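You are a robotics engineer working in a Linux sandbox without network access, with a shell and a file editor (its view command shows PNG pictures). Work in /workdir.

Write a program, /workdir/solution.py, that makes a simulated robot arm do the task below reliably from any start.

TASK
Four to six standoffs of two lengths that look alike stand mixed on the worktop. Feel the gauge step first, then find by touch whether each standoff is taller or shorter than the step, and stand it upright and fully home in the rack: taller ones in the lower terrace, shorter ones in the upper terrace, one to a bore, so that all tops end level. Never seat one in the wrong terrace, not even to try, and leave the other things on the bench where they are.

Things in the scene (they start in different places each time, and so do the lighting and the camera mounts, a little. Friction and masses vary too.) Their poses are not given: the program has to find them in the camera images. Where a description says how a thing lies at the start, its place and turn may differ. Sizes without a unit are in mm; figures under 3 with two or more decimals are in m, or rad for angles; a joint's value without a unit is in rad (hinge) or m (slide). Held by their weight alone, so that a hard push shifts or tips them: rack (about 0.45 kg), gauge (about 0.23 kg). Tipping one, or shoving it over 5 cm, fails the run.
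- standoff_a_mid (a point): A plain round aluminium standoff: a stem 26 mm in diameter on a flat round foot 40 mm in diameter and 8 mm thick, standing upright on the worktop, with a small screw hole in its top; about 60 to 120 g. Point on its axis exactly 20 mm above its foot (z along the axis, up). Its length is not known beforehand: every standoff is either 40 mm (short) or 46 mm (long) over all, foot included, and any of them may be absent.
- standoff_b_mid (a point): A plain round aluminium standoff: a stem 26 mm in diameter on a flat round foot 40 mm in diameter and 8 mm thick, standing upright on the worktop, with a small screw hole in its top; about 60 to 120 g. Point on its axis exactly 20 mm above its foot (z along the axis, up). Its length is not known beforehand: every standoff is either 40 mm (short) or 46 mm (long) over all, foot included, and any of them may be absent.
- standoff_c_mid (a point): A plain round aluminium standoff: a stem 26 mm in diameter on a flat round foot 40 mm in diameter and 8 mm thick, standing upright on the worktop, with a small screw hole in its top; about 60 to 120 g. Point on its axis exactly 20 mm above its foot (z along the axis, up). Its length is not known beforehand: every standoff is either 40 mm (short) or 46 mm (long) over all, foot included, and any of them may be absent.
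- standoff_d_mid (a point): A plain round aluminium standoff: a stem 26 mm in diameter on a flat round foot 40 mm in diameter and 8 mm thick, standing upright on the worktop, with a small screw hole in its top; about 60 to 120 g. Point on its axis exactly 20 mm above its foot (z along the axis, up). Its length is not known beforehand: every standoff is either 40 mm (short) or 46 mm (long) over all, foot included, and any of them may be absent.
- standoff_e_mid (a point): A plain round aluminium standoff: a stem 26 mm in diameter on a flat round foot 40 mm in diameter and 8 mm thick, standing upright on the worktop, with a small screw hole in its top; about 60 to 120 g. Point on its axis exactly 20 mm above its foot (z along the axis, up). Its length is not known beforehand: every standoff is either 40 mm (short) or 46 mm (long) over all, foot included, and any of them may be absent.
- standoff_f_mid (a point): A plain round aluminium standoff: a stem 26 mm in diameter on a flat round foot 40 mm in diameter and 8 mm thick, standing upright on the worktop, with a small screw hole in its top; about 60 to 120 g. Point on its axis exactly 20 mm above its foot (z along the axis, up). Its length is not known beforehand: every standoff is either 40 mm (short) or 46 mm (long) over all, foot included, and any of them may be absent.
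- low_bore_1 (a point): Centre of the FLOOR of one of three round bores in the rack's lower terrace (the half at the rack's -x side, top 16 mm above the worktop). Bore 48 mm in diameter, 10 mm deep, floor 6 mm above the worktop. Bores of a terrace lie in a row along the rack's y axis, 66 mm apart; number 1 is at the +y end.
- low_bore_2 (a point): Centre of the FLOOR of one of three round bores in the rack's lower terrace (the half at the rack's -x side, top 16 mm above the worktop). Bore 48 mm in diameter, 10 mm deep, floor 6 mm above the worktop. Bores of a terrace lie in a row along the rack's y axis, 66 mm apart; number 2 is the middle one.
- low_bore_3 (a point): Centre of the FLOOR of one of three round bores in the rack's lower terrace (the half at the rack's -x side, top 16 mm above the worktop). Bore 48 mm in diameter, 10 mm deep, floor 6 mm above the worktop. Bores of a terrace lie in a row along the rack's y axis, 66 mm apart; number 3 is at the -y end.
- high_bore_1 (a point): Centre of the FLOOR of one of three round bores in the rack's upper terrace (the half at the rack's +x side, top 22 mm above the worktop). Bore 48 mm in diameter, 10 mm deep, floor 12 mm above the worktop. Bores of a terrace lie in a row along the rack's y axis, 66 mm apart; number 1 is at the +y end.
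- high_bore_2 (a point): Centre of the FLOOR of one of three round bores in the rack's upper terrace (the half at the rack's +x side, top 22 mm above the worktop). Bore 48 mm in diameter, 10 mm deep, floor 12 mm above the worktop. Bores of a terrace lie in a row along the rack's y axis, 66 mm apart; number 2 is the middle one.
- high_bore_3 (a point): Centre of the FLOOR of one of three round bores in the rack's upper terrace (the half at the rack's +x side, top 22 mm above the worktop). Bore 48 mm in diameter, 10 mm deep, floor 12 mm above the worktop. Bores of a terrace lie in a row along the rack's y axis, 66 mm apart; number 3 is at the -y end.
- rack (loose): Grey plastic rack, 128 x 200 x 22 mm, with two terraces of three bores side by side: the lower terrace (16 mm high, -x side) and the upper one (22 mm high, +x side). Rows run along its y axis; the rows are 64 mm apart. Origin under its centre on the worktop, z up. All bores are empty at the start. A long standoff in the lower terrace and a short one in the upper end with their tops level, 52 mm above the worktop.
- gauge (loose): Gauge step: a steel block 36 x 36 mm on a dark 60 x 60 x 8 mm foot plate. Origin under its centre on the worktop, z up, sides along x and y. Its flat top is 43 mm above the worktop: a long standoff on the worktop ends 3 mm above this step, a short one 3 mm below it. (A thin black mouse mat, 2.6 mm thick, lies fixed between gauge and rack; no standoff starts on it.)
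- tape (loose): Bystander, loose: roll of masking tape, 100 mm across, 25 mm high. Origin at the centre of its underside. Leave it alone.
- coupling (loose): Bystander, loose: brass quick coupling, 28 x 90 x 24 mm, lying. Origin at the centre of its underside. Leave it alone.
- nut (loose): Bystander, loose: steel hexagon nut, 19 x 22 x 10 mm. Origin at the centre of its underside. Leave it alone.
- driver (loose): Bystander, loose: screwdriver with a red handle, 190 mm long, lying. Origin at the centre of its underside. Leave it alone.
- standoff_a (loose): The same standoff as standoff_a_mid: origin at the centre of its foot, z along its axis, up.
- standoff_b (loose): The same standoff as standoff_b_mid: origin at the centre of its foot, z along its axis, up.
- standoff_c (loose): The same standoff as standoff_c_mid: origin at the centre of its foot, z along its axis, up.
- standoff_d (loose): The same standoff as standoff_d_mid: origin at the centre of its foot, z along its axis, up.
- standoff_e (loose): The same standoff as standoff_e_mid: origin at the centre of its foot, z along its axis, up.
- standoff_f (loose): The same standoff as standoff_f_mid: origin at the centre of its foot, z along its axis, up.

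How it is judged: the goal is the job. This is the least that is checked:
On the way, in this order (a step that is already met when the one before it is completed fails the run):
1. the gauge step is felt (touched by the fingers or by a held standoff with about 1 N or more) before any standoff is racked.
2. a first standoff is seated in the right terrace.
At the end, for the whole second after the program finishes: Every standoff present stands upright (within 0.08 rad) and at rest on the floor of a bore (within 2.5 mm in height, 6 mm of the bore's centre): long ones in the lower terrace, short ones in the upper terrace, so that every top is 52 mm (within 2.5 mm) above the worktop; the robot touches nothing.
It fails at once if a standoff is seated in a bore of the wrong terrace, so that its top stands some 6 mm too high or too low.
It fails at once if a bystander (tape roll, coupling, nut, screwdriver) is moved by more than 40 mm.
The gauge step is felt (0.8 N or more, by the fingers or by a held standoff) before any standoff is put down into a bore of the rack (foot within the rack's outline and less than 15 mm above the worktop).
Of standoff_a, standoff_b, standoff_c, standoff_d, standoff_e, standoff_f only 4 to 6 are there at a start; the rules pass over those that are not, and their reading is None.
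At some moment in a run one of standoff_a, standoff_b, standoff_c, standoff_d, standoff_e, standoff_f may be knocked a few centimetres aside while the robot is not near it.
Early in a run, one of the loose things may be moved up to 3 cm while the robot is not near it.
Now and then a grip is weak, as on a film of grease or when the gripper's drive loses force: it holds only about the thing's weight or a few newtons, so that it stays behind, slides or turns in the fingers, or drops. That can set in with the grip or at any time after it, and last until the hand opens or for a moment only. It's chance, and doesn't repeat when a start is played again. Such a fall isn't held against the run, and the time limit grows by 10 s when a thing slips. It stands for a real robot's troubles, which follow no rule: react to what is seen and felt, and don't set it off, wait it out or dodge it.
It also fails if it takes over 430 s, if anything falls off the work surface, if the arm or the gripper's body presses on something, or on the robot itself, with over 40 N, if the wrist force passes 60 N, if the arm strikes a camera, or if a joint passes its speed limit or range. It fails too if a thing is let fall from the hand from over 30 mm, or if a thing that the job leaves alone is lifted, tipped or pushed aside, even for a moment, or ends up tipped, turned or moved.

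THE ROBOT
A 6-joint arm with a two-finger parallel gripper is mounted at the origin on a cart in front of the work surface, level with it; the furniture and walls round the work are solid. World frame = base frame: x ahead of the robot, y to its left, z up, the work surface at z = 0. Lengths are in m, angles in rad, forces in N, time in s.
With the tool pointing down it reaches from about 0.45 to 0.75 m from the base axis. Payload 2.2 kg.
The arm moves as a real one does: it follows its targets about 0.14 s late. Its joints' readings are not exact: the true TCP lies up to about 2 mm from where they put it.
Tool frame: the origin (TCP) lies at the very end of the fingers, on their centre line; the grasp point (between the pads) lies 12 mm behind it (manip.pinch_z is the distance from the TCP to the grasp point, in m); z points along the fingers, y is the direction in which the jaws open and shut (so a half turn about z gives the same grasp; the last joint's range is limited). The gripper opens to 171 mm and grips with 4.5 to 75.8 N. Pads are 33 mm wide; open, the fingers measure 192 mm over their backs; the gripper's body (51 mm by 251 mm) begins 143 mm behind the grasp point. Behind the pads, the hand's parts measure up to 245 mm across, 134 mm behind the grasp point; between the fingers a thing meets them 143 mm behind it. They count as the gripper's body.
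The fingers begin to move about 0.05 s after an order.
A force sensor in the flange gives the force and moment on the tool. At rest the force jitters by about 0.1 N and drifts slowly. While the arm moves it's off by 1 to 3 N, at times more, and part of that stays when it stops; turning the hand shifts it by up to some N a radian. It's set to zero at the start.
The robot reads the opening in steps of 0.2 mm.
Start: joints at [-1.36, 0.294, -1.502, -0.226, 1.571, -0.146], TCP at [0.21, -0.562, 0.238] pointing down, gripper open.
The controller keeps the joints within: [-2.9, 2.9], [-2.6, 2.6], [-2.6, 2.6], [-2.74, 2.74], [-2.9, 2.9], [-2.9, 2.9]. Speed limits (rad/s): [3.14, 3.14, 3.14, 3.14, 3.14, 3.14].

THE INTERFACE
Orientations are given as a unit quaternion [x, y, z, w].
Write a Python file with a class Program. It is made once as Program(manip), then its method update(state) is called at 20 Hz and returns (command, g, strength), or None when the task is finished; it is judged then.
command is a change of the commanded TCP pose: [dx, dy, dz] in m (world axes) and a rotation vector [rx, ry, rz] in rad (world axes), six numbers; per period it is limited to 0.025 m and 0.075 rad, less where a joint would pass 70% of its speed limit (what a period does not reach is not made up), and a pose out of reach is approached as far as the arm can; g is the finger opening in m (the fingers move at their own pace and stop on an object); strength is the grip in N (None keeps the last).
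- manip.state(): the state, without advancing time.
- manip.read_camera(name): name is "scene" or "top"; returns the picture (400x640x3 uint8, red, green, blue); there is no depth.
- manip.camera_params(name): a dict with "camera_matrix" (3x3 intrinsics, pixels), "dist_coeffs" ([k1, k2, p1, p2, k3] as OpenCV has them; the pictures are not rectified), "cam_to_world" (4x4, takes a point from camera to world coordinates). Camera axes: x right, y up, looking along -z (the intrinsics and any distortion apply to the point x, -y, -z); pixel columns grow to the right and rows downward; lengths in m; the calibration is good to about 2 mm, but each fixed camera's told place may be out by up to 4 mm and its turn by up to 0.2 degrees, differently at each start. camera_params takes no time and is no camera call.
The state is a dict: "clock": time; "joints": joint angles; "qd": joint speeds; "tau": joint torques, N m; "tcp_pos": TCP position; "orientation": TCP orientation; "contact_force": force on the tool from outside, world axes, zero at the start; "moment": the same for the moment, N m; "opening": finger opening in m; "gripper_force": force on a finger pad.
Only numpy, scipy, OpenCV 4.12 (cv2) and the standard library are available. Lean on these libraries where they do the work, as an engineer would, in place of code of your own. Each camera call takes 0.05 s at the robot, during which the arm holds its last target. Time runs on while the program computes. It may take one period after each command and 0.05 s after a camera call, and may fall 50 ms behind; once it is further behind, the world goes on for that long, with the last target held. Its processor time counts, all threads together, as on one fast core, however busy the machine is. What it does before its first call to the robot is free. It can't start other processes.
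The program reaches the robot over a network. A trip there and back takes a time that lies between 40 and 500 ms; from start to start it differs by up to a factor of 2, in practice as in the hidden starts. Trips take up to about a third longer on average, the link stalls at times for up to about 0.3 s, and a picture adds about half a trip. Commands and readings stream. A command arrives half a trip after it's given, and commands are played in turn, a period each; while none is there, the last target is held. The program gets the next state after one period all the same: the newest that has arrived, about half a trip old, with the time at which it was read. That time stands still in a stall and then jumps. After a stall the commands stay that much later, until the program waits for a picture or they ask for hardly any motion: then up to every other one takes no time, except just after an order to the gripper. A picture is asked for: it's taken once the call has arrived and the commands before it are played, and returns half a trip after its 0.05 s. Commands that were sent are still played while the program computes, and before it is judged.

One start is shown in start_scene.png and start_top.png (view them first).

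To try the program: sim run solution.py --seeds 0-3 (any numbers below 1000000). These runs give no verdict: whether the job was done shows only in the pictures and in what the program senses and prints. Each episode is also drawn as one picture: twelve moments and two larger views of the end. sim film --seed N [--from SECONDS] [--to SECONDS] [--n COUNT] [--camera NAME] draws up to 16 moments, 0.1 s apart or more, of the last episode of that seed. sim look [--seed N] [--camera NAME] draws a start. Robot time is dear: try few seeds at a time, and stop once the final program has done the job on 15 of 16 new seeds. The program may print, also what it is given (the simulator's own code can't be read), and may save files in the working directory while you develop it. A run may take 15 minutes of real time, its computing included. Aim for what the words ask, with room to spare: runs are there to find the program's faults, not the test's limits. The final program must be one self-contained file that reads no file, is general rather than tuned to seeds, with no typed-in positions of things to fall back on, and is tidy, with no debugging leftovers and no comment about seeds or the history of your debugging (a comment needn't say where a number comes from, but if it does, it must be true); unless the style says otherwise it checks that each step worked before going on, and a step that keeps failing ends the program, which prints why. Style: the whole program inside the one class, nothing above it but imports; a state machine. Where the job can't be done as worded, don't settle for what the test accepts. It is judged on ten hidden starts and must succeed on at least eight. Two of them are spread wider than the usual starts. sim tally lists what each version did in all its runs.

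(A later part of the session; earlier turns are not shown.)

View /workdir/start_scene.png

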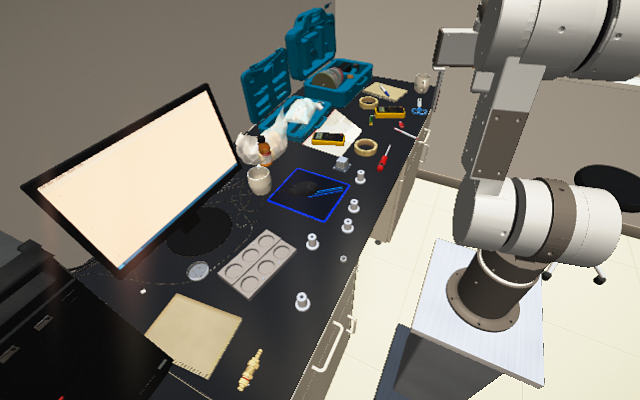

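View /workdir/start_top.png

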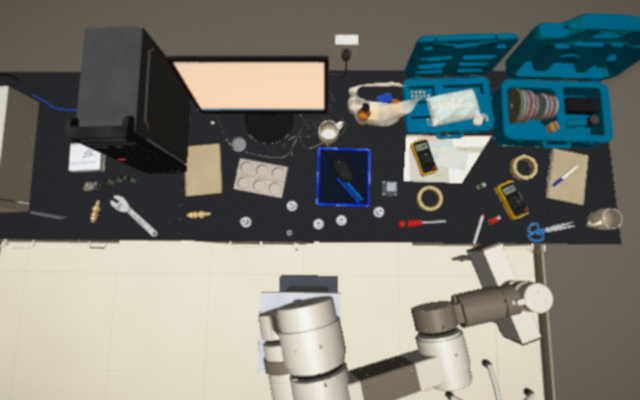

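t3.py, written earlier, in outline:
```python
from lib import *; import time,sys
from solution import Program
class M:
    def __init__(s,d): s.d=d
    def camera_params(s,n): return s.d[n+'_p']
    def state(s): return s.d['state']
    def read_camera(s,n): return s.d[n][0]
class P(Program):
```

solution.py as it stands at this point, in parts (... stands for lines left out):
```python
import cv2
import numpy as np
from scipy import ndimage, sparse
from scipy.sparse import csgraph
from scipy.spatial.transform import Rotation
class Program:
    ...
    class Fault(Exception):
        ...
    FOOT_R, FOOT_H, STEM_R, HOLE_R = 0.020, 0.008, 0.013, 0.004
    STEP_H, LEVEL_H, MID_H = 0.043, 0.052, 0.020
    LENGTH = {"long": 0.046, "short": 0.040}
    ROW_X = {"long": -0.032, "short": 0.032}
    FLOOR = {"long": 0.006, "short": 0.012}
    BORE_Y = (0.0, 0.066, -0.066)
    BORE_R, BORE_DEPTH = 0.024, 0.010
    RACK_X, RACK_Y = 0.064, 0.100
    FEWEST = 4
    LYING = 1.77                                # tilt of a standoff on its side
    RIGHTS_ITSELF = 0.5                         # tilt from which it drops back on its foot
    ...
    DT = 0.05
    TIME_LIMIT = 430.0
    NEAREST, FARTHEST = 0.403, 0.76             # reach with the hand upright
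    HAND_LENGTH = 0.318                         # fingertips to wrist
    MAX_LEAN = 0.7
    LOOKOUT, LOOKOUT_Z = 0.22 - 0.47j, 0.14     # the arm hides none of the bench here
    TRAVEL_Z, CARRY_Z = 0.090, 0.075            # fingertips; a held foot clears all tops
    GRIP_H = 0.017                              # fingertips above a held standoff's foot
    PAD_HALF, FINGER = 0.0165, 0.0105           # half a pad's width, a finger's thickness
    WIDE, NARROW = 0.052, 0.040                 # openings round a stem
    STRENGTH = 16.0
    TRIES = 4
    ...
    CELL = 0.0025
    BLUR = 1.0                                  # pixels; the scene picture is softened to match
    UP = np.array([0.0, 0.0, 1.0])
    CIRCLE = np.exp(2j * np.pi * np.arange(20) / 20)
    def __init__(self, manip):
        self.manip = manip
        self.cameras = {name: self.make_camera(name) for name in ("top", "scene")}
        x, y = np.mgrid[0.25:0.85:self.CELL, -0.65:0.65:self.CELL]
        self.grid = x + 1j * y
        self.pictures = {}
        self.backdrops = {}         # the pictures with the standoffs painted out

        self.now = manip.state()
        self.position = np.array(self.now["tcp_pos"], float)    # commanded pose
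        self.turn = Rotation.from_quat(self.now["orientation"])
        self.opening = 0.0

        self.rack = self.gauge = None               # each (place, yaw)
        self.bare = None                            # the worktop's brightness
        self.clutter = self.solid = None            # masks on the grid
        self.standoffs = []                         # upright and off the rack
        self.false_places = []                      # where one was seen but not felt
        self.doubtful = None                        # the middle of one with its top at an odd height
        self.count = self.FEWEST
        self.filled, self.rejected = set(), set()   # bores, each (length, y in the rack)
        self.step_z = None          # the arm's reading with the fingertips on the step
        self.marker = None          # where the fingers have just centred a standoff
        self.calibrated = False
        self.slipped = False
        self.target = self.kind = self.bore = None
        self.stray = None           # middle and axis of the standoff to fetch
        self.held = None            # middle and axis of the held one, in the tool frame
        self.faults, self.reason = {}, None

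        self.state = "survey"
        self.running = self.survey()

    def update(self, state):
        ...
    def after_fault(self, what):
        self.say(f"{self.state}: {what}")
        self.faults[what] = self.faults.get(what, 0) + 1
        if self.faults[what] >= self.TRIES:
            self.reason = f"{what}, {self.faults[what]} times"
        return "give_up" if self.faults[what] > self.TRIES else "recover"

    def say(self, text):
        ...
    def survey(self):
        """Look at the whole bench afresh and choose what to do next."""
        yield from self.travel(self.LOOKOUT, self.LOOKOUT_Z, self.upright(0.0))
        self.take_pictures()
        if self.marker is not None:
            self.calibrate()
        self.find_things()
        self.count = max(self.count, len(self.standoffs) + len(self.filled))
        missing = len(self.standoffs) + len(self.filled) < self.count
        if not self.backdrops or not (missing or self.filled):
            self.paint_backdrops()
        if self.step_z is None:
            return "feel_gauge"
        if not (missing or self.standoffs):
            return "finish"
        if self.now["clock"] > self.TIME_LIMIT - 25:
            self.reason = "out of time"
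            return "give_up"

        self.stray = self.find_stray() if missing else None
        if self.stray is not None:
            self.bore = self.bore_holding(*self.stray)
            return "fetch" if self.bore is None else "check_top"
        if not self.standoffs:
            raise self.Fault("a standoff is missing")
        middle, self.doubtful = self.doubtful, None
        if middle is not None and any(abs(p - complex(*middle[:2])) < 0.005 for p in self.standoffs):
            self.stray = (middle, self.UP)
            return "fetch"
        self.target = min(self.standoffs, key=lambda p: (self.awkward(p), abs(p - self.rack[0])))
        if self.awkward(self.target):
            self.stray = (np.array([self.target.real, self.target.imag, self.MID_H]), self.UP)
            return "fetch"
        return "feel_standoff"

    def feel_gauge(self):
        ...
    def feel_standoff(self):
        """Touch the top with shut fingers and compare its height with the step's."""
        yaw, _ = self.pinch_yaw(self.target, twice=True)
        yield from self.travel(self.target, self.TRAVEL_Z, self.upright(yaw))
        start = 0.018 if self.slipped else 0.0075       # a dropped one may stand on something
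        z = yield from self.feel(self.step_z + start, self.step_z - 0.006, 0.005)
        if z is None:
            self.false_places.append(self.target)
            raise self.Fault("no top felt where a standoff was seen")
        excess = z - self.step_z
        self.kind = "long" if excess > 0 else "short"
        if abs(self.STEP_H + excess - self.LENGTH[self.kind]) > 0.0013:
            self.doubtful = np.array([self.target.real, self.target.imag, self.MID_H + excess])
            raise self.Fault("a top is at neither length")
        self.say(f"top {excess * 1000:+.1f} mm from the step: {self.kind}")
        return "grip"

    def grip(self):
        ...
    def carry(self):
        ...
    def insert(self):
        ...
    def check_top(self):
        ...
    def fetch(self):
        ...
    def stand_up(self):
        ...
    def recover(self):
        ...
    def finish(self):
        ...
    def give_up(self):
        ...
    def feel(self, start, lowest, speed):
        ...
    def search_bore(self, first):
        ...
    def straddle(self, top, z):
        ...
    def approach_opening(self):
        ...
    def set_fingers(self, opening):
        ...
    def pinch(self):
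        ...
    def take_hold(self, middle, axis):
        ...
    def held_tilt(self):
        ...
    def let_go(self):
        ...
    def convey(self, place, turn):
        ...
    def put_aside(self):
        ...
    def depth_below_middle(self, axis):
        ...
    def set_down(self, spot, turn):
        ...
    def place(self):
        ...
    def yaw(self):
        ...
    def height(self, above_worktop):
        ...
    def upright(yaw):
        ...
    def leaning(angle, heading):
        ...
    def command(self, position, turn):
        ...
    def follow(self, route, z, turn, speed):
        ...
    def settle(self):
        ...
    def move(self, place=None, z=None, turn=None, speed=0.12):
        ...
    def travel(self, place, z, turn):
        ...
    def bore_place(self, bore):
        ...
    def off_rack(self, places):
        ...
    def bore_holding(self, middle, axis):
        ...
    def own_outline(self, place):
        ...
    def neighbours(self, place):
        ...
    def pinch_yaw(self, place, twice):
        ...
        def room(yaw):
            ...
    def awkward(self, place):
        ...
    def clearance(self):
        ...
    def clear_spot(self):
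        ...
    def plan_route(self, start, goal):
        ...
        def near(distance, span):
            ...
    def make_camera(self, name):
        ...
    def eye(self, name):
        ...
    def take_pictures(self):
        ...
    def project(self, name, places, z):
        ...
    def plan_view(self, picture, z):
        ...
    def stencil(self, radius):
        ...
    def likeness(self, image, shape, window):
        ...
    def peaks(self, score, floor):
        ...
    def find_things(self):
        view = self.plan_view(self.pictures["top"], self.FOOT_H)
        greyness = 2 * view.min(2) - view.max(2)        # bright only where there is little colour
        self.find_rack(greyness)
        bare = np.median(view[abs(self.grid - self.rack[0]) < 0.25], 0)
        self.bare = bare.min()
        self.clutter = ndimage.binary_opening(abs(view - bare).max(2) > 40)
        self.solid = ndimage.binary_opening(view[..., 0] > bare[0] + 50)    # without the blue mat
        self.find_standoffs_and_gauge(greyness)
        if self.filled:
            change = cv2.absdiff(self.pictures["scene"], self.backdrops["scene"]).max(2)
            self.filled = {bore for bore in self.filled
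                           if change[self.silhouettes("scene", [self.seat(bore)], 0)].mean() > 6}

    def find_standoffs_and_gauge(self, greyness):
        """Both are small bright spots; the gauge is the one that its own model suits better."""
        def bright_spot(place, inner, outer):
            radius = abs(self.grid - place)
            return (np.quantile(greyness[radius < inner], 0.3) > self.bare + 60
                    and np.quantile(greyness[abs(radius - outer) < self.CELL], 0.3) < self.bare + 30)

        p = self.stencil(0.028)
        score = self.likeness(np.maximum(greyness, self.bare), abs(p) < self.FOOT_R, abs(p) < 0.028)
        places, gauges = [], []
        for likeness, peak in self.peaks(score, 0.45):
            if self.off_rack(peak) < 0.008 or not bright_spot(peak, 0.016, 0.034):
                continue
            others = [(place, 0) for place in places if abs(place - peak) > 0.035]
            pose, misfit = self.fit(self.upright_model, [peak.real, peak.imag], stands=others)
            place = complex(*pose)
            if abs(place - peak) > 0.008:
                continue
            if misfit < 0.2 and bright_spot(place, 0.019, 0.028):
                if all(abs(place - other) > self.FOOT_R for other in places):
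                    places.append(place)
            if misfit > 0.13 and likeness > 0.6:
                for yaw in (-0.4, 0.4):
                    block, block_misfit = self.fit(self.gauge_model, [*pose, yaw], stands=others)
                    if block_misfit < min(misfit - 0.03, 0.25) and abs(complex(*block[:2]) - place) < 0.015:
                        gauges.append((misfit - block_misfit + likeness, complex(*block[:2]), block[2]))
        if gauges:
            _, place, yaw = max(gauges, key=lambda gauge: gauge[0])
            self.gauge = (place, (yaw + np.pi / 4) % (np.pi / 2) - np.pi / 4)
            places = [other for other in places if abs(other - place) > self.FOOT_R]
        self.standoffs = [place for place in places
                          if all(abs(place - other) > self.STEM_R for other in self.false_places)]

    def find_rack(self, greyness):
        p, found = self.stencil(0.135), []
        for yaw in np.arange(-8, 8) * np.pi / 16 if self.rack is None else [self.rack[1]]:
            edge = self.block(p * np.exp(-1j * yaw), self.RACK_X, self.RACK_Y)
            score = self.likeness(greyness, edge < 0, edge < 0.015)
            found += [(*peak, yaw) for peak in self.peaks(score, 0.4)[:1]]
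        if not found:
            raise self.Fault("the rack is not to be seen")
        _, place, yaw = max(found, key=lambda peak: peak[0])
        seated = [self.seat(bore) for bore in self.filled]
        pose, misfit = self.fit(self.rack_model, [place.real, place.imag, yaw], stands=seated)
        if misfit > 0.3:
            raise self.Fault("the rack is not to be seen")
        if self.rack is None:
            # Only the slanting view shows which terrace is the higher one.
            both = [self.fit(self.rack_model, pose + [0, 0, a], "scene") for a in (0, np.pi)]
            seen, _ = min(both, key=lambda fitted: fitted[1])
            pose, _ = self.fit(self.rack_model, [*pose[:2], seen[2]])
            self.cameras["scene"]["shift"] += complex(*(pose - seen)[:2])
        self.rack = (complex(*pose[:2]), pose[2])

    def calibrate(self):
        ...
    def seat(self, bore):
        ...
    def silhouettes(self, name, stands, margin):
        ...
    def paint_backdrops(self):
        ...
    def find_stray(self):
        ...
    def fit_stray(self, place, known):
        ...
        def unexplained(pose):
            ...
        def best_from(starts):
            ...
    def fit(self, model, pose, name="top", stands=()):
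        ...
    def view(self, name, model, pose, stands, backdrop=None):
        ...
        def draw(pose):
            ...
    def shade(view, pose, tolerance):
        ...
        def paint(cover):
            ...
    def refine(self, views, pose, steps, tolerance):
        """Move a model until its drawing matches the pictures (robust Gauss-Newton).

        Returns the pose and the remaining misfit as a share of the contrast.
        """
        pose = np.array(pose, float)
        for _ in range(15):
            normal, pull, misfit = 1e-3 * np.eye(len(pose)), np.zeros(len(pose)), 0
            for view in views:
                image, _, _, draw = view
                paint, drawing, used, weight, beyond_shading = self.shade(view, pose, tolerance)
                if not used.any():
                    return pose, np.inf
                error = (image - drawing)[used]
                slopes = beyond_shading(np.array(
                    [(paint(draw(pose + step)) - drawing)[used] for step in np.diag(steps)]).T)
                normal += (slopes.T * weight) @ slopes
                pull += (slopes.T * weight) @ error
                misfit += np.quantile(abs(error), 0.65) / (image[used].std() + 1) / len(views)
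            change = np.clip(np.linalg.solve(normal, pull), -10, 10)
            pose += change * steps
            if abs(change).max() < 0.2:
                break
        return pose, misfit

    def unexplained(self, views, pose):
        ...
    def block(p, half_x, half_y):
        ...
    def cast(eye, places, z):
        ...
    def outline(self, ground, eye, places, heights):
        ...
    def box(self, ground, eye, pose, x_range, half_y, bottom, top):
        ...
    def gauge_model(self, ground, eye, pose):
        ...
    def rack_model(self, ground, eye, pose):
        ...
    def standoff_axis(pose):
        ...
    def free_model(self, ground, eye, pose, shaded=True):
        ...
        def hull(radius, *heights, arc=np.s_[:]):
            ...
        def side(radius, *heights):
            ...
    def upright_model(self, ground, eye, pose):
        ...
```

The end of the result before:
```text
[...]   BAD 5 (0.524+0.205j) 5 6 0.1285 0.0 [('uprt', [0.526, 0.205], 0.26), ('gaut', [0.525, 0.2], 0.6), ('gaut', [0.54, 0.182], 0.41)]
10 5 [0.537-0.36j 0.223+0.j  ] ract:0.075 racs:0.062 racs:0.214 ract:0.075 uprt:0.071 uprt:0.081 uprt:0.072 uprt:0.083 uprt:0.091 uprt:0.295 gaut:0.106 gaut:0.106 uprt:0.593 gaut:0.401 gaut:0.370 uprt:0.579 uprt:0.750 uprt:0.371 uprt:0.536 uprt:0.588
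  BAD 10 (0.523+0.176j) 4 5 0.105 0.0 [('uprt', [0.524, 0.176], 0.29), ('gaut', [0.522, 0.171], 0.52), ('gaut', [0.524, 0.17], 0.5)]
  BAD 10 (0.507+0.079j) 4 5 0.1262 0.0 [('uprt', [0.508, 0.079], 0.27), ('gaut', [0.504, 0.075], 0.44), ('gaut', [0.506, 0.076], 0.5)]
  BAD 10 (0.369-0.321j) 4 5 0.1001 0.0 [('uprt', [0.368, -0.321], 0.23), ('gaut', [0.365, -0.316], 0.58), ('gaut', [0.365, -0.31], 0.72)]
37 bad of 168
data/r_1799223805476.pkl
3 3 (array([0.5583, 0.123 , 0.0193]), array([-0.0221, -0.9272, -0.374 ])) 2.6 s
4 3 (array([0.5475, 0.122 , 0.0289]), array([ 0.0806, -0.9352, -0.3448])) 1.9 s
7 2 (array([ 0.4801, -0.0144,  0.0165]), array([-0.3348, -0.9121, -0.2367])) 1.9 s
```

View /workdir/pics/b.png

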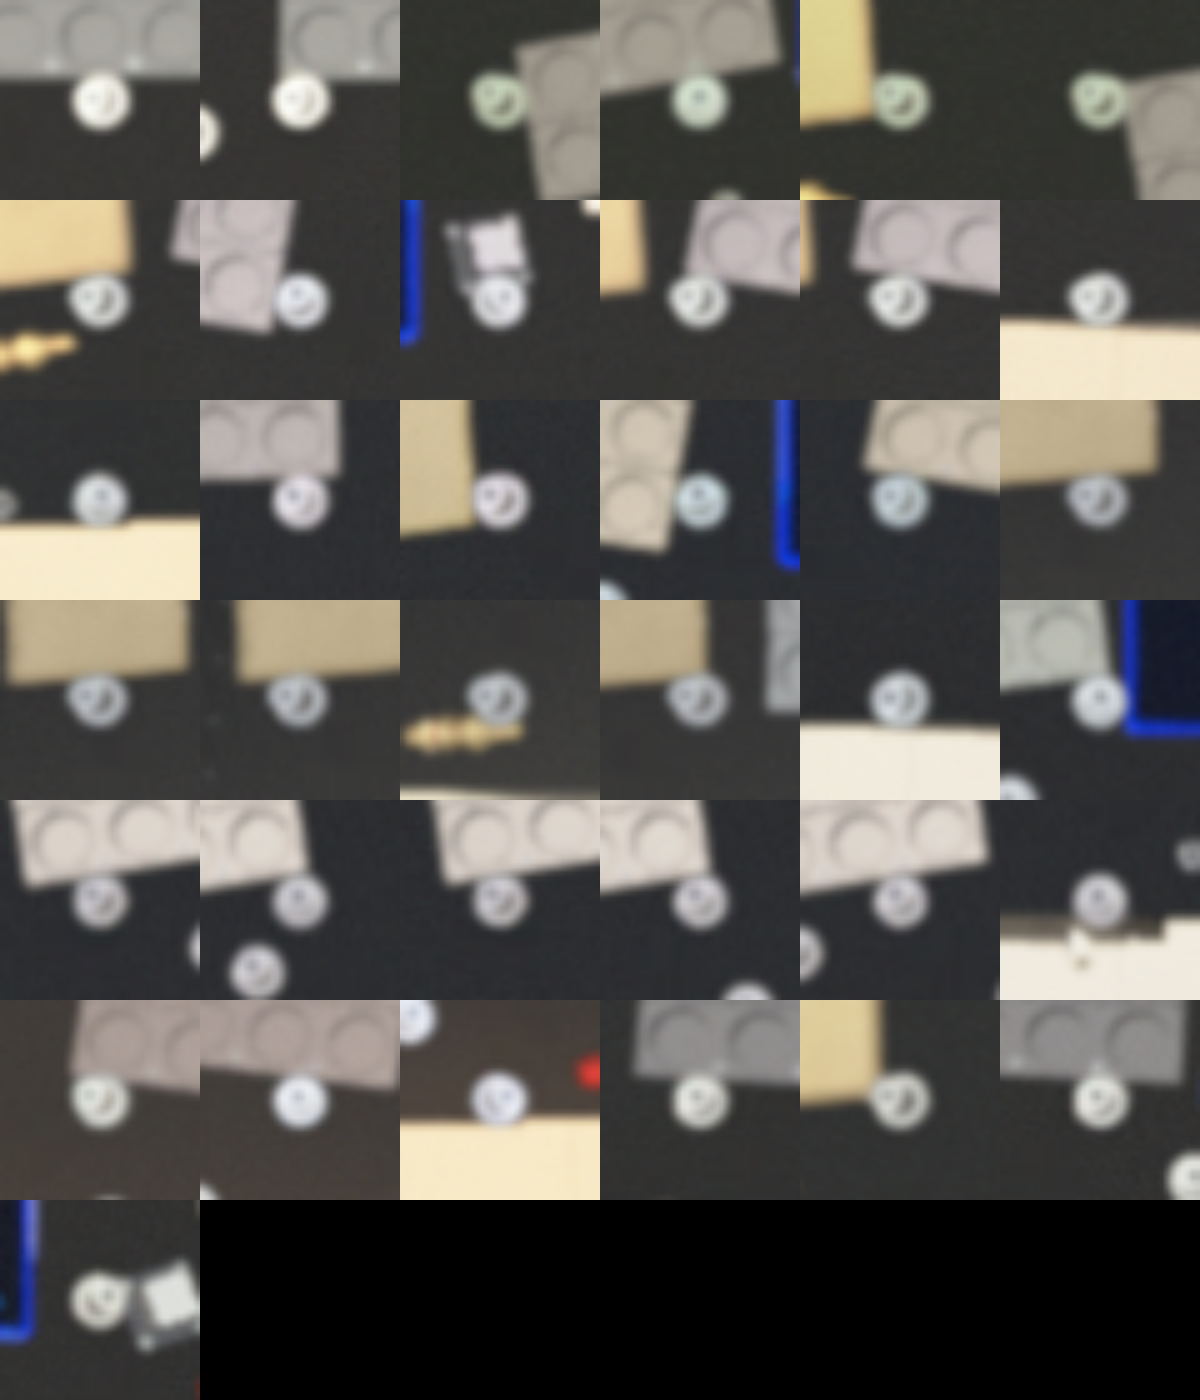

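```bash
cd /workdir; python3 - <<'E'
s=open('solution.py').read()
def rep(a,b):
    global s
    assert s.count(a)==1,(s.count(a),a); s=s.replace(a,b)
rep('''        self.false_places = []                      # where one was seen but not felt
        self.doubtful = None                        # the middle of one with its top at an odd height
''','''        self.suspect = []                           # places where touch belied the picture
''')
rep('''            self.doubtful = np.array([self.target.real, self.target.imag, self.MID_H + excess])
''','')
rep('''            self.false_places.append(self.target)
''','')
rep('''        middle, self.doubtful = self.doubtful, None
        if middle is not None and any(abs(p - complex(*middle[:2])) < 0.005 for p in self.standoffs):
            self.stray = (middle, self.UP)
            return "fetch"
''','')
rep('''        self.faults[what] = self.faults.get''','''        if self.state in ("feel_standoff", "grip"):
            self.suspect.append(self.target)
        self.faults[what] = self.faults.get''')
s=s.replace('self.false_places','self.suspect')
rep('''            others = [(place, 0) for place in places if abs(place - peak) > 0.035]
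            pose, misfit = self.fit(self.upright_model, [peak.real, peak.imag], stands=others)
''','''            pose, misfit = self.fit(self.upright_model, [peak.real, peak.imag])
''')
rep('[*pose, yaw], stands=others)','[*pose, yaw])')
rep('''                misfit += np.quantile(abs(error), 0.65) / (image[used].std() + 1) / len(views)
''','''                misfit += np.median(abs(error)) / (drawing[used].std() + 1) / len(views)
''')
rep('if misfit < 0.2 and bright','if misfit < 0.17 and bright')
rep('if misfit > 0.13 and likeness','if misfit > 0.09 and likeness')
rep('min(misfit - 0.03, 0.25)','min(misfit - 0.02, 0.18)')
open('solution.py','w').write(s)
E
OMP_NUM_THREADS=1 OPENBLAS_NUM_THREADS=1 python3 t6.py | cut -c1-200; cat > t7.py <<'E'
from t3 import *
d=load()[0]
for f in sys.argv[1:]:
    r=run(f); d=dict(d,**{n+'_p':r['params'][n] for n in r['params']}); p=P(M(d)); print(f)
    for t,pic,sh,fl in r['pics']:
        p.dbg=[]; p.pictures=pic; p.find_things()
        print('  ',len(p.standoffs),np.round(p.gauge[0],3),' '.join('%s:%.3f'%(r[0],r[2]) for r in p.dbg))
E
python3 t7.py data/r_1799224285227 data/r_1799224285239
```

```text
3 6 [0.526-0.356j 0.285+0.j   ] ract:0.074 racs:0.053 racs:0.125 ract:0.074 uprt:0.057 uprt:0.063 uprt:0.072 uprt:0.053 uprt:0.068 uprt:0.186 gaut:0.063 gaut:0.061 uprt:0.086 uprt:0.596 gaut:0.323 gau
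7 5 [0.535-0.391j 0.266+0.j   ] ract:0.044 racs:0.036 racs:0.123 ract:0.043 uprt:0.068 uprt:0.061 uprt:0.049 uprt:0.068 uprt:0.075 uprt:0.163 gaut:0.065 gaut:0.061 uprt:0.734 uprt:0.841 uprt:0.474 upr
  BAD 7 (0.369+0.381j) 4 5 0.2147 0.0 [('uprt', [0.368, 0.378], 0.21), ('gaut', [0.371, 0.364], 0.72), ('gaut', [0.364, 0.369], 0.59)]
9 4 [0.547-0.387j 0.365+0.j   ] ract:0.051 racs:0.047 racs:0.110 ract:0.052 uprt:0.077 uprt:0.080 uprt:0.065 uprt:0.071 uprt:0.170 gaut:0.128 gaut:0.070 uprt:0.662 uprt:0.771 uprt:0.868 uprt:0.843
  BAD 9 (0.522+0.186j) 3 4 0.1205 0.0 [('uprt', [0.523, 0.186], 0.19), ('gaut', [0.522, 0.183], 0.51), ('gaut', [0.545, 0.166], 0.38)]
  BAD 9 (0.537+0.103j) 3 4 0.0969 0.0 [('uprt', [0.537, 0.104], 0.17), ('gaut', [0.535, 0.1], 0.42), ('gaut', [0.551, 0.097], 1.16)]
2 5 [0.567-0.34j 0.18 +0.j  ] ract:0.058 racs:0.046 racs:0.148 ract:0.059 uprt:0.064 uprt:0.059 uprt:0.063 uprt:0.057 uprt:0.192 gaut:0.085 gaut:0.079 uprt:0.055 uprt:0.633 gaut:0.258 gaut:0.272 uprt:
  BAD 2 (0.551+0.069j) 4 5 0.1802 0.0 [('uprt', [0.551, 0.07], 0.17), ('gaut', [0.548, 0.094], 0.59), ('gaut', [0.544, 0.096], 0.64)]
  BAD 2 (0.529-0.347j) 4 5 0.2495 0.0006 [('uprt', [0.53, -0.345], 0.21), ('gaut', [0.552, -0.342], 0.58), ('gaut', [0.534, -0.341], 0.35), ('uprt', [0.572, -0.345], 0.27), ('gaut', [0.566, -0.34], 0.
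  BAD 2 (0.532+0.253j) 4 5 0.1665 0.0 [('uprt', [0.532, 0.254], 0.19), ('gaut', [0.533, 0.247], 0.69), ('gaut', [0.544, 0.241], 0.62)]
6 4 [ 0.564-0.369j -0.101+0.j   ] ract:0.055 racs:0.055 racs:0.120 ract:0.055 uprt:0.054 uprt:0.055 uprt:0.064 uprt:0.136 gaut:0.074 gaut:0.073 uprt:0.056 uprt:0.712 uprt:0.494 uprt:0.767 uprt:0.295
  BAD 6 (0.521+0.374j) 3 4 0.354 0.0 [('uprt', [0.522, 0.374], 0.18), ('gaut', [0.524, 0.371], 0.51), ('gaut', [0.523, 0.369], 0.45)]
  BAD 6 (0.519+0.4j) 3 4 0.3784 0.0 [('uprt', [0.52, 0.4], 0.19), ('gaut', [0.521, 0.394], 0.43), ('gaut', [0.521, 0.394], 0.5)]
  BAD 6 (0.517+0.425j) 3 4 0.4029 0.0 [('uprt', [0.517, 0.424], 0.18), ('gaut', [0.517, 0.421], 0.53), ('gaut', [0.521, 0.419], 0.58)]
8 5 [ 0.419-0.247j -0.371+0.j   ] ract:0.057 racs:0.048 racs:0.163 ract:0.056 uprt:0.092 gaut:0.041 gaut:0.043 uprt:0.075 uprt:0.086 uprt:0.070 uprt:0.160 gaut:0.074 gaut:0.073 uprt:0.073 uprt:0.607 u
  BAD 8 (0.573-0.351j) 4 5 0.2089 0.0 [('uprt', [0.573, -0.351], 0.17), ('gaut', [0.568, -0.345], 0.14), ('gaut', [0.568, -0.345], 0.13)]
  BAD 8 (0.559-0.338j) 5 5 0.1614 0.1603 [('uprt', [0.559, -0.337], 0.19), ('gaut', [0.555, -0.333], 0.08), ('gaut', [0.555, -0.333], 0.08)]
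  BAD 8 (0.409-0.209j) 5 5 0.1696 0.167 [('uprt', [0.423, -0.25], 0.11), ('gaut', [0.419, -0.246], 0.22), ('gaut', [0.418, -0.243], 0.36), ('uprt', [0.409, -0.209], 0.09), ('gaut', [0.406, -0.208], 0.
  BAD 8 (0.432-0.209j) 5 5 0.1695 0.167 [('uprt', [0.423, -0.25], 0.12), ('gaut', [0.418, -0.243], 0.26), ('gaut', [0.421, -0.243], 0.3), ('uprt', [0.431, -0.21], 0.1), ('gaut', [0.426, -0.211], 0.18)
  BAD 8 (0.574-0.349j) 4 5 0.2072 0.0 [('uprt', [0.575, -0.349], 0.17), ('gaut', [0.569, -0.343], 0.16), ('gaut', [0.569, -0.343], 0.15)]
1 4 [0.519-0.36j 0.01 +0.j  ] ract:0.046 racs:0.036 racs:0.123 ract:0.045 uprt:0.053 uprt:0.053 uprt:0.057 uprt:0.186 gaut:0.083 gaut:0.079 uprt:0.084 uprt:0.632 uprt:0.864 uprt:0.393 uprt:0.562 uprt:
  BAD 1 (0.488+0.027j) 3 4 0.2101 0.0 [('uprt', [0.49, 0.028], 0.19), ('gaut', [0.486, 0.025], 0.33), ('gaut', [0.488, 0.026], 0.52)]
4 6 [0.561-0.364j 0.151+0.j   ] ract:0.047 racs:0.039 racs:0.127 ract:0.047 uprt:0.061 uprt:0.063 uprt:0.064 uprt:0.065 uprt:0.078 uprt:0.170 gaut:0.066 gaut:0.067 uprt:0.077 uprt:0.677 gaut:0.333 gau
  BAD 4 (0.522+0.037j) 5 6 0.1894 0.0 [('uprt', [0.523, 0.037], 0.24), ('gaut', [0.526, 0.033], 0.54), ('gaut', [0.548, 0.041], 1.28)]
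11 6 [0.519-0.382j 0.338+0.j   ] ract:0.052 racs:0.055 racs:0.140 ract:0.052 uprt:0.073 uprt:0.061 uprt:0.070 uprt:0.075 uprt:0.069 uprt:0.191 gaut:0.084 gaut:0.077 uprt:0.084 uprt:0.694 uprt:0.885 up
  BAD 11 (0.509+0.11j) 5 6 0.11 0.0 [('uprt', [0.51, 0.11], 0.19), ('gaut', [0.507, 0.106], 0.4), ('gaut', [0.51, 0.107], 0.51)]
  BAD 11 (0.54+0.314j) 5 6 0.2253 0.0 [('uprt', [0.539, 0.313], 0.18), ('gaut', [0.538, 0.311], 0.08), ('gaut', [0.538, 0.31], 0.07)]
  BAD 11 (0.507+0.027j) 5 6 0.101 0.0 [('uprt', [0.509, 0.027], 0.28), ('gaut', [0.506, 0.024], 0.43), ('gaut', [0.507, 0.025], 0.55)]
  BAD 11 (0.522-0.33j) 5 6 0.1813 0.0005 [('uprt', [0.524, -0.388], 0.19), ('gaut', [0.518, -0.379], 0.42), ('gaut', [0.519, -0.382], 0.11), ('uprt', [0.522, -0.331], 0.18), ('gaut', [0.517, -0.328], 
0 6 [0.461-0.32j 0.335+0.j  ] ract:0.048 racs:0.043 racs:0.125 ract:0.047 uprt:0.070 uprt:0.075 uprt:0.082 uprt:0.075 uprt:0.061 uprt:0.177 gaut:0.083 gaut:0.071 uprt:0.068 uprt:0.721 uprt:0.768 gaut:
  BAD 0 (0.442+0.222j) 5 6 0.0918 0.0 [('uprt', [0.443, 0.222], 0.19), ('gaut', [0.44, 0.216], 0.36), ('gaut', [0.444, 0.216], 0.4)]
5 6 [ 0.54 -0.353j -0.277+0.j   ] ract:0.055 racs:0.053 racs:0.158 ract:0.055 uprt:0.053 uprt:0.069 uprt:0.059 uprt:0.063 uprt:0.074 uprt:0.073 uprt:0.172 gaut:0.070 gaut:0.071 uprt:0.682 uprt:0.826 u
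  BAD 5 (0.524+0.205j) 5 6 0.1285 0.0 [('uprt', [0.526, 0.205], 0.21), ('gaut', [0.525, 0.2], 0.58), ('gaut', [0.54, 0.182], 0.36)]
10 5 [0.537-0.36j 0.223+0.j  ] ract:0.055 racs:0.041 racs:0.147 ract:0.055 uprt:0.055 uprt:0.065 uprt:0.055 uprt:0.072 uprt:0.062 uprt:0.208 gaut:0.074 gaut:0.074 uprt:0.486 gaut:0.245 gaut:0.273 uprt
  BAD 10 (0.523+0.176j) 4 5 0.105 0.0 [('uprt', [0.524, 0.176], 0.2), ('gaut', [0.522, 0.171], 0.46), ('gaut', [0.524, 0.17], 0.49)]
23 bad of 168
data/r_1799224285227
   5 (0.56-0.337j) ract:0.057 racs:0.049 racs:0.162 ract:0.057 uprt:0.075 uprt:0.088 uprt:0.070 uprt:0.078 uprt:0.178 gaut:0.068 gaut:0.067 uprt:0.075 uprt:0.712 uprt:0.780 uprt:0.567 uprt:0.668
   5 (0.419-0.247j) ract:0.058 uprt:0.073 uprt:0.092 gaut:0.037 gaut:0.037 uprt:0.067 uprt:0.079 uprt:0.165 gaut:0.076 gaut:0.075 uprt:0.065 uprt:0.591 uprt:0.866 uprt:0.560 uprt:0.658
   5 (0.419-0.247j) ract:0.057 uprt:0.091 gaut:0.041 gaut:0.045 uprt:0.067 uprt:0.088 uprt:0.081 uprt:0.158 gaut:0.080 gaut:0.072 uprt:0.073 uprt:0.587 uprt:0.888 uprt:0.566 uprt:0.721
   5 (0.474+0.025j) ract:0.058 uprt:0.093 gaut:0.039 gaut:0.039 uprt:0.071 uprt:0.088 uprt:0.158 gaut:0.078 gaut:0.074 uprt:0.071 uprt:0.291 gaut:0.143 gaut:0.079 uprt:0.587 uprt:0.892 uprt:0.572 uprt:0.462
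   4 (0.493+0.217j) ract:0.055 uprt:0.093 gaut:0.041 gaut:0.043 uprt:0.070 uprt:0.095 gaut:0.088 gaut:0.093 uprt:0.167 gaut:0.083 gaut:0.070 uprt:0.323 gaut:0.124 gaut:0.085 uprt:0.349 gaut:0.060 gaut:0.055 uprt:0.601 uprt:0.878 uprt:0.539 uprt:0.746
   3 (0.493+0.217j) ract:0.056 uprt:0.090 gaut:0.085 gaut:0.096 uprt:0.083 uprt:0.169 gaut:0.082 gaut:0.071 uprt:0.321 gaut:0.123 gaut:0.080 uprt:0.359 gaut:0.052 gaut:0.048 uprt:0.697 gaut:0.235 gaut:0.211 uprt:0.578 uprt:0.854 uprt:0.557 uprt:0.662
   3 (0.474+0.026j) ract:0.058 uprt:0.070 uprt:0.080 uprt:0.162 gaut:0.076 gaut:0.073 uprt:0.333 gaut:0.058 gaut:0.048 uprt:0.338 gaut:0.054 gaut:0.046 uprt:0.740 gaut:0.224 gaut:0.210 uprt:0.584 uprt:0.859 uprt:0.569 uprt:0.994
   1 (0.493+0.217j) ract:0.055 uprt:0.078 uprt:0.175 gaut:0.078 gaut:0.068 uprt:0.370 gaut:0.276 gaut:0.178 uprt:0.346 gaut:0.053 gaut:0.050 uprt:0.415 gaut:0.166 gaut:0.172 uprt:0.709 gaut:0.222 gaut:0.200 uprt:0.605 uprt:0.793 uprt:0.537 uprt:0.973
   1 (0.441-0.206j) ract:0.057 uprt:0.072 uprt:0.177 gaut:0.078 gaut:0.073 uprt:0.386 gaut:0.158 gaut:0.148 uprt:0.375 gaut:0.056 gaut:0.050 uprt:0.605 gaut:0.078 gaut:0.068 uprt:0.415 gaut:0.177 gaut:0.144 uprt:0.544 gaut:0.219 gaut:0.245 uprt:0.854 uprt:0.528 uprt:0.694
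   1 (0.441-0.206j) ract:0.057 uprt:0.073 uprt:0.179 gaut:0.091 gaut:0.075 uprt:0.364 gaut:0.248 gaut:0.153 uprt:0.364 gaut:0.056 gaut:0.054 uprt:0.624 gaut:0.090 gaut:0.067 uprt:0.403 gaut:0.158 gaut:0.158 uprt:0.597 uprt:0.848 uprt:0.537 uprt:1.070
   1 (0.441-0.206j) ract:0.056 uprt:0.078 uprt:0.176 gaut:0.084 gaut:0.074 uprt:0.389 gaut:0.209 gaut:0.141 uprt:0.361 gaut:0.056 gaut:0.050 uprt:0.646 gaut:0.101 gaut:0.067 uprt:0.417 gaut:0.161 gaut:0.139 uprt:0.559 uprt:0.888 uprt:0.510 uprt:0.904
   1 (0.441-0.206j) ract:0.057 uprt:0.166 gaut:0.079 gaut:0.073 uprt:0.350 gaut:0.069 gaut:0.044 uprt:0.354 gaut:0.173 gaut:0.150 uprt:0.338 gaut:0.054 gaut:0.049 uprt:0.659 gaut:0.077 gaut:0.071 uprt:0.475 gaut:0.137 gaut:0.142 uprt:0.697 uprt:0.867 uprt:0.496 uprt:1.119
data/r_1799224285239
   4 (0.547-0.387j) ract:0.050 racs:0.047 racs:0.110 ract:0.050 uprt:0.079 uprt:0.072 uprt:0.069 uprt:0.068 uprt:0.175 gaut:0.117 gaut:0.068 uprt:0.695 uprt:0.759 uprt:0.952
   4 (0.546-0.386j) ract:0.051 uprt:0.074 uprt:0.077 uprt:0.069 uprt:0.063 uprt:0.176 gaut:0.105 gaut:0.076 uprt:0.579 uprt:0.805 uprt:0.883
   3 (0.453+0.128j) ract:0.051 uprt:0.074 uprt:0.075 uprt:0.065 uprt:0.173 gaut:0.141 gaut:0.074 uprt:0.329 gaut:0.064 gaut:0.052 uprt:0.574 uprt:0.550 gaut:0.368 gaut:0.356 uprt:0.963
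   3 (0.453+0.128j) ract:0.051 uprt:0.076 uprt:0.067 uprt:0.164 gaut:0.131 gaut:0.067 uprt:0.385 gaut:0.104 gaut:0.086 uprt:0.452 gaut:0.200 gaut:0.213 uprt:0.703 uprt:0.764 uprt:0.894
   2 (0.451-0.013j) ract:0.051 uprt:0.073 uprt:0.165 gaut:0.155 gaut:0.074 uprt:0.326 gaut:0.063 gaut:0.051 uprt:0.406 gaut:0.097 gaut:0.082 uprt:0.432 gaut:0.214 gaut:0.230 uprt:0.568 uprt:0.801 uprt:1.047
   0 (0.408-0.194j) ract:0.051 uprt:0.172 gaut:0.119 gaut:0.069 uprt:0.387 gaut:0.052 gaut:0.066 uprt:0.334 gaut:0.060 gaut:0.050 uprt:0.347 gaut:0.098 gaut:0.077 uprt:0.488 gaut:0.230 gaut:0.258 uprt:0.606 uprt:0.798 uprt:0.843
```

```bash
cd /workdir; python3 - <<'E'
s=open('solution.py').read()
def rep(a,b):
    global s
    assert s.count(a)==1,(s.count(a),a); s=s.replace(a,b)
rep('''np.median(abs(error)) / (drawing[used].std() + 1)''','''np.quantile(abs(error), 0.65) / (image[used].std() + 1)''')
a=s.index('    def find_standoffs_and_gauge('); b=s.index('    def find_rack(self')
s=s[:a]+'''    def find_standoffs_and_gauge(self, grey, greyness):
        """Both are small bright spots; the gauge is the square one that stands on a plate."""
        def bright_spot(place, inner, outer):
            radius = abs(self.grid - place)
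            return (np.quantile(greyness[radius < inner], 0.3) > self.bare + 60
                    and np.quantile(greyness[abs(radius - outer) < self.CELL], 0.3) < self.bare + 30)

        def on_plate(place, yaw):
            edge = self.block((self.grid - place) * np.exp(-1j * yaw), 0.030, 0.030)
            rim, beyond = (np.quantile(grey[abs(edge - d) < 0.002], 0.25) for d in (-0.004, 0.009))
            self.dbg.append(("plate", np.array([place.real, place.imag]), rim - beyond))
            return rim > beyond + 18

        p = self.stencil(0.028)
        score = self.likeness(np.maximum(greyness, self.bare), abs(p) < self.FOOT_R, abs(p) < 0.028)
        places, gauges = [], []
        for likeness, peak in self.peaks(score, 0.45):
            if self.off_rack(peak) < 0.008 or not bright_spot(peak, 0.016, 0.034):
                continue
            pose, misfit = self.fit(self.upright_model, [peak.real, peak.imag])
            place = complex(*pose)
            if abs(place - peak) > 0.008:
                continue
            if misfit < 0.28 and bright_spot(place, 0.019, 0.028):
                if all(abs(place - other) > self.FOOT_R for other in places):
                    places.append(place)
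            if misfit > 0.15 and likeness > 0.6:
                for yaw in (-0.4, 0.4):
                    (x, y, yaw), block_misfit = self.fit(self.gauge_model, [*pose, yaw])
                    if block_misfit < min(misfit, 0.25) and on_plate(complex(x, y), yaw):
                        gauges.append((block_misfit, complex(x, y), yaw))
        if gauges:
            _, place, yaw = min(gauges, key=lambda gauge: gauge[0])
            if self.step_z is None or abs(place - self.gauge[0]) < 0.045:
                self.gauge = (place, (yaw + np.pi / 4) % (np.pi / 2) - np.pi / 4)
        barred = self.suspect + ([self.gauge[0]] if self.gauge else [])
        self.standoffs = [place for place in places if all(abs(place - b) > 0.016 for b in barred)]

'''+s[b:]
rep('self.find_standoffs_and_gauge(greyness)','self.find_standoffs_and_gauge(view.min(2), greyness)')
open('solution.py','w').write(s)
E
OMP_NUM_THREADS=1 OPENBLAS_NUM_THREADS=1 python3 t6.py | sed 's/ract.*racs:[0-9.]* ract//' | cut -c1-260; python3 t7.py data/r_1799224285227 data/r_1799224285239 | cut -c1-300;  sed -i '/self.dbg.append/d' solution.py
```

```text
0 6 [0.461-0.32j 0.335+0.j  ] :0.064 uprt:0.087 uprt:0.092 uprt:0.104 uprt:0.094 uprt:0.080 uprt:0.278 gaut:0.116 plate:53.926 gaut:0.101 plate:53.999 uprt:0.086 uprt:0.662 uprt:0.710 gaut:0.432 gaut:0.338 uprt:0.810 uprt:0.626
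5 6 [ 0.54 -0.353j -0.277+0.j   ] :0.077 uprt:0.076 uprt:0.089 uprt:0.083 uprt:0.076 uprt:0.102 uprt:0.089 uprt:0.251 gaut:0.102 plate:34.146 gaut:0.106 plate:33.717 uprt:0.637 uprt:0.769 uprt:0.621 uprt:0.385 uprt:0.356 uprt:0.206
9 4 [0.547-0.387j 0.365+0.j   ] :0.072 uprt:0.094 uprt:0.094 uprt:0.085 uprt:0.092 uprt:0.251 gaut:0.180 plate:33.836 gaut:0.103 plate:35.932 uprt:0.697 uprt:0.296 uprt:0.748 uprt:0.737
  BAD 9 (0.522+0.186j) 3 4 0.1205 0.0 [('uprt', [0.523, 0.186], 0.29), ('gaut', [0.522, 0.183], 0.53), ('gaut', [0.545, 0.166], 0.38)]
1 4 [0.519-0.36j 0.01 +0.j  ] :0.063 uprt:0.072 uprt:0.072 uprt:0.081 uprt:0.242 gaut:0.115 plate:52.352 gaut:0.114 plate:51.637 uprt:0.109 uprt:0.675 uprt:0.784 uprt:0.542 uprt:0.421 uprt:0.398 uprt:0.243
4 6 [0.561-0.364j 0.151+0.j   ] :0.065 uprt:0.083 uprt:0.093 uprt:0.082 uprt:0.095 uprt:0.092 uprt:0.279 gaut:0.094 plate:39.604 gaut:0.095 plate:39.749 uprt:0.102 uprt:0.681 gaut:0.420 gaut:0.339 uprt:0.650 uprt:0.788 uprt:0.407 uprt:0.292 uprt:0.128
  BAD 4 (0.522+0.037j) 5 6 0.1894 0.0 [('uprt', [0.523, 0.037], 0.32), ('gaut', [0.526, 0.033], 0.58), ('gaut', [0.548, 0.041], 0.7)]
11 6 [0.519-0.382j 0.338+0.j   ] :0.070 uprt:0.097 uprt:0.083 uprt:0.086 uprt:0.100 uprt:0.095 uprt:0.323 gaut:0.118 plate:48.985 gaut:0.111 plate:48.998 uprt:0.112 uprt:0.696 uprt:0.794 uprt:0.644
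  BAD 11 (0.507+0.027j) 5 6 0.101 0.0 [('uprt', [0.509, 0.027], 0.41), ('gaut', [0.506, 0.024], 0.54), ('gaut', [0.507, 0.025], 0.58)]
3 6 [0.526-0.356j 0.285+0.j   ] :0.104 uprt:0.082 uprt:0.084 uprt:0.096 uprt:0.071 uprt:0.103 uprt:0.275 gaut:0.090 plate:44.112 gaut:0.089 plate:44.024 uprt:0.113 uprt:0.643 gaut:0.416 gaut:0.360 uprt:0.766 uprt:0.760 uprt:0.498
6 4 [ 0.564-0.369j -0.101+0.j   ] :0.074 uprt:0.069 uprt:0.067 uprt:0.077 uprt:0.257 gaut:0.100 plate:30.029 gaut:0.100 plate:30.029 uprt:0.072 uprt:0.687 uprt:0.609 uprt:0.723 uprt:0.382
8 5 [0.56 -0.337j 0.295+0.j   ] :0.078 uprt:0.123 uprt:0.097 uprt:0.109 uprt:0.089 uprt:0.267 gaut:0.103 plate:36.300 gaut:0.103 plate:36.334 uprt:0.095 uprt:0.648 uprt:0.797 uprt:0.575 uprt:0.324 uprt:0.571
2 5 [0.567-0.34j 0.18 +0.j  ] :0.082 uprt:0.082 uprt:0.079 uprt:0.079 uprt:0.080 uprt:0.330 gaut:0.120 plate:50.552 gaut:0.116 plate:50.286 uprt:0.071 uprt:0.667 gaut:0.381 gaut:0.358 uprt:0.766 uprt:0.741 uprt:0.530 uprt:0.304
  BAD 2 (0.529-0.347j) 4 5 0.2495 0.0006 [('uprt', [0.53, -0.345], 0.29), ('gaut', [0.552, -0.342], 0.57), ('gaut', [0.534, -0.341], 0.41), ('uprt', [0.572, -0.345], 0.43), ('gaut', [0.566, -0.34], 0.34), ('gaut', [0.567, -0.339], 0.21), ('plate', [0.567, -0.3
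7 5 [0.535-0.391j 0.266+0.j   ] :0.061 uprt:0.095 uprt:0.082 uprt:0.065 uprt:0.090 uprt:0.100 uprt:0.272 gaut:0.112 plate:36.979 gaut:0.111 plate:36.978 uprt:0.727 uprt:0.751 uprt:0.579 uprt:0.378 uprt:0.179
10 5 [0.537-0.36j 0.223+0.j  ] :0.075 uprt:0.071 uprt:0.081 uprt:0.072 uprt:0.083 uprt:0.091 uprt:0.295 gaut:0.106 plate:52.918 gaut:0.106 plate:52.898 uprt:0.593 gaut:0.401 gaut:0.370 uprt:0.579 uprt:0.750 uprt:0.371 uprt:0.536 uprt:0.588
  BAD 10 (0.523+0.176j) 4 5 0.105 0.0 [('uprt', [0.524, 0.176], 0.29), ('gaut', [0.522, 0.171], 0.52), ('gaut', [0.524, 0.17], 0.5)]
5 bad of 168
data/r_1799224285227
   5 (0.56-0.337j) ract:0.079 racs:0.076 racs:0.250 ract:0.079 uprt:0.095 uprt:0.115 uprt:0.088 uprt:0.107 uprt:0.258 gaut:0.104 plate:37.156 gaut:0.101 plate:36.328 uprt:0.094 uprt:0.695 uprt:0.729 uprt:0.612 uprt:0.290
   5 (0.559-0.337j) ract:0.078 uprt:0.095 uprt:0.112 uprt:0.084 uprt:0.107 uprt:0.288 gaut:0.124 plate:35.998 gaut:0.102 plate:36.384 uprt:0.088 uprt:0.653 uprt:0.790 uprt:0.639 uprt:0.735
   5 (0.559-0.337j) ract:0.078 uprt:0.117 uprt:0.091 uprt:0.115 uprt:0.103 uprt:0.276 gaut:0.116 plate:36.406 gaut:0.107 plate:36.428 uprt:0.090 uprt:0.640 uprt:0.765 uprt:0.638 uprt:0.308
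   4 (0.559-0.337j) ract:0.079 uprt:0.113 uprt:0.090 uprt:0.114 uprt:0.286 gaut:0.115 plate:35.727 gaut:0.116 plate:35.807 uprt:0.095 uprt:0.396 gaut:0.232 plate:2.183 gaut:0.144 plate:0.740 uprt:0.661 uprt:0.779 uprt:0.638 uprt:0.281
   3 (0.559-0.337j) ract:0.075 uprt:0.115 uprt:0.092 uprt:0.114 uprt:0.284 gaut:0.119 plate:36.250 gaut:0.108 plate:36.279 uprt:0.401 gaut:0.220 plate:3.342 gaut:0.141 plate:0.991 uprt:0.445 gaut:0.147 plate:0.594 gaut:0.106 plate:0.715 uprt:0.642 uprt:0.793 uprt:0.664 uprt:0.293
   2 (0.559-0.337j) ract:0.077 uprt:0.114 uprt:0.103 uprt:0.270 gaut:0.117 plate:35.833 gaut:0.109 plate:35.576 uprt:0.397 gaut:0.232 plate:4.483 gaut:0.142 plate:1.042 uprt:0.483 gaut:0.132 plate:1.566 gaut:0.108 plate:0.814 uprt:0.630 gaut:0.344 gaut:0.314 uprt:0.635 uprt:0.794 uprt:0.639 uprt:0.2
   2 (0.559-0.337j) ract:0.077 uprt:0.089 uprt:0.104 uprt:0.281 gaut:0.121 plate:35.246 gaut:0.110 plate:35.351 uprt:0.413 gaut:0.129 plate:2.308 gaut:0.089 plate:1.493 uprt:0.461 gaut:0.137 plate:0.928 gaut:0.117 plate:0.722 uprt:0.657 gaut:0.330 gaut:0.324 uprt:0.664 uprt:0.801 uprt:0.637 uprt:0.6
   1 (0.559-0.337j) ract:0.078 uprt:0.100 uprt:0.289 gaut:0.121 plate:35.483 gaut:0.105 plate:35.509 uprt:0.445 gaut:0.371 gaut:0.259 uprt:0.458 gaut:0.134 plate:0.951 gaut:0.112 plate:0.729 uprt:0.481 gaut:0.226 plate:0.533 gaut:0.262 uprt:0.623 gaut:0.334 gaut:0.303 uprt:0.655 uprt:0.735 uprt:0.59
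   1 (0.559-0.337j) ract:0.078 uprt:0.093 uprt:0.293 gaut:0.117 plate:35.565 gaut:0.108 plate:35.559 uprt:0.416 gaut:0.245 plate:0.677 gaut:0.261 uprt:0.442 gaut:0.158 plate:0.701 gaut:0.106 plate:0.697 uprt:0.590 gaut:0.167 plate:1.432 gaut:0.129 plate:1.332 uprt:0.498 gaut:0.233 plate:0.305 gaut:0
   1 (0.559-0.337j) ract:0.079 uprt:0.090 uprt:0.284 gaut:0.135 plate:35.614 gaut:0.107 plate:35.890 uprt:0.423 gaut:0.381 gaut:0.257 uprt:0.484 gaut:0.141 plate:1.740 gaut:0.112 plate:1.282 uprt:0.652 gaut:0.199 plate:1.285 gaut:0.132 plate:1.406 uprt:0.474 gaut:0.225 plate:0.363 gaut:0.251 uprt:0.
   1 (0.559-0.337j) ract:0.078 uprt:0.099 uprt:0.290 gaut:0.138 plate:35.547 gaut:0.104 plate:36.100 uprt:0.443 gaut:0.314 gaut:0.241 plate:2.589 uprt:0.435 gaut:0.136 plate:0.731 gaut:0.117 plate:0.438 uprt:0.601 gaut:0.200 plate:1.261 gaut:0.128 plate:0.671 uprt:0.475 gaut:0.269 gaut:0.257 uprt:0.
   0 (0.559-0.337j) ract:0.079 uprt:0.291 gaut:0.113 plate:35.836 gaut:0.111 plate:35.941 uprt:0.453 gaut:0.190 plate:0.833 gaut:0.094 plate:0.348 uprt:0.412 gaut:0.245 plate:1.271 gaut:0.247 plate:2.819 uprt:0.462 gaut:0.140 plate:1.499 gaut:0.109 plate:1.062 uprt:0.606 gaut:0.162 plate:1.327 gaut:
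data/r_1799224285239
   4 (0.547-0.387j) ract:0.070 racs:0.063 racs:0.179 ract:0.070 uprt:0.094 uprt:0.097 uprt:0.085 uprt:0.090 uprt:0.251 gaut:0.193 plate:33.343 gaut:0.108 plate:34.898 uprt:0.713 uprt:0.309 uprt:0.802
   4 (0.546-0.386j) ract:0.071 uprt:0.095 uprt:0.099 uprt:0.088 uprt:0.088 uprt:0.286 gaut:0.153 plate:35.281 gaut:0.108 plate:35.568 uprt:0.668 uprt:0.328 uprt:0.755
   3 (0.546-0.386j) ract:0.073 uprt:0.094 uprt:0.094 uprt:0.091 uprt:0.275 gaut:0.224 plate:30.618 gaut:0.110 plate:35.948 uprt:0.447 gaut:0.136 plate:1.001 gaut:0.112 plate:0.422 uprt:0.663 uprt:0.694 gaut:0.572 gaut:0.602 uprt:0.779
   2 (0.546-0.386j) ract:0.070 uprt:0.097 uprt:0.090 uprt:0.291 gaut:0.195 plate:33.217 gaut:0.107 plate:35.970 uprt:0.504 gaut:0.199 plate:0.741 gaut:0.169 plate:-0.065 uprt:0.510 gaut:0.292 gaut:0.319 uprt:0.714 uprt:0.315 uprt:0.803
   1 (0.546-0.386j) ract:0.070 uprt:0.092 uprt:0.275 gaut:0.238 plate:29.848 gaut:0.110 plate:36.350 uprt:0.396 gaut:0.121 plate:1.589 gaut:0.085 plate:1.183 uprt:0.494 gaut:0.177 plate:0.892 gaut:0.170 plate:0.573 uprt:0.512 gaut:0.302 gaut:0.345 uprt:0.661 uprt:0.332 uprt:0.819
   0 (0.546-0.386j) ract:0.070 uprt:0.280 gaut:0.188 plate:33.408 gaut:0.103 plate:36.958 uprt:0.434 gaut:0.096 plate:0.855 gaut:0.162 plate:0.966 uprt:0.425 gaut:0.126 plate:0.852 gaut:0.092 plate:1.354 uprt:0.442 gaut:0.196 plate:2.056 gaut:0.157 plate:0.949 uprt:0.540 gaut:0.311 gaut:0.363 uprt:0
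```

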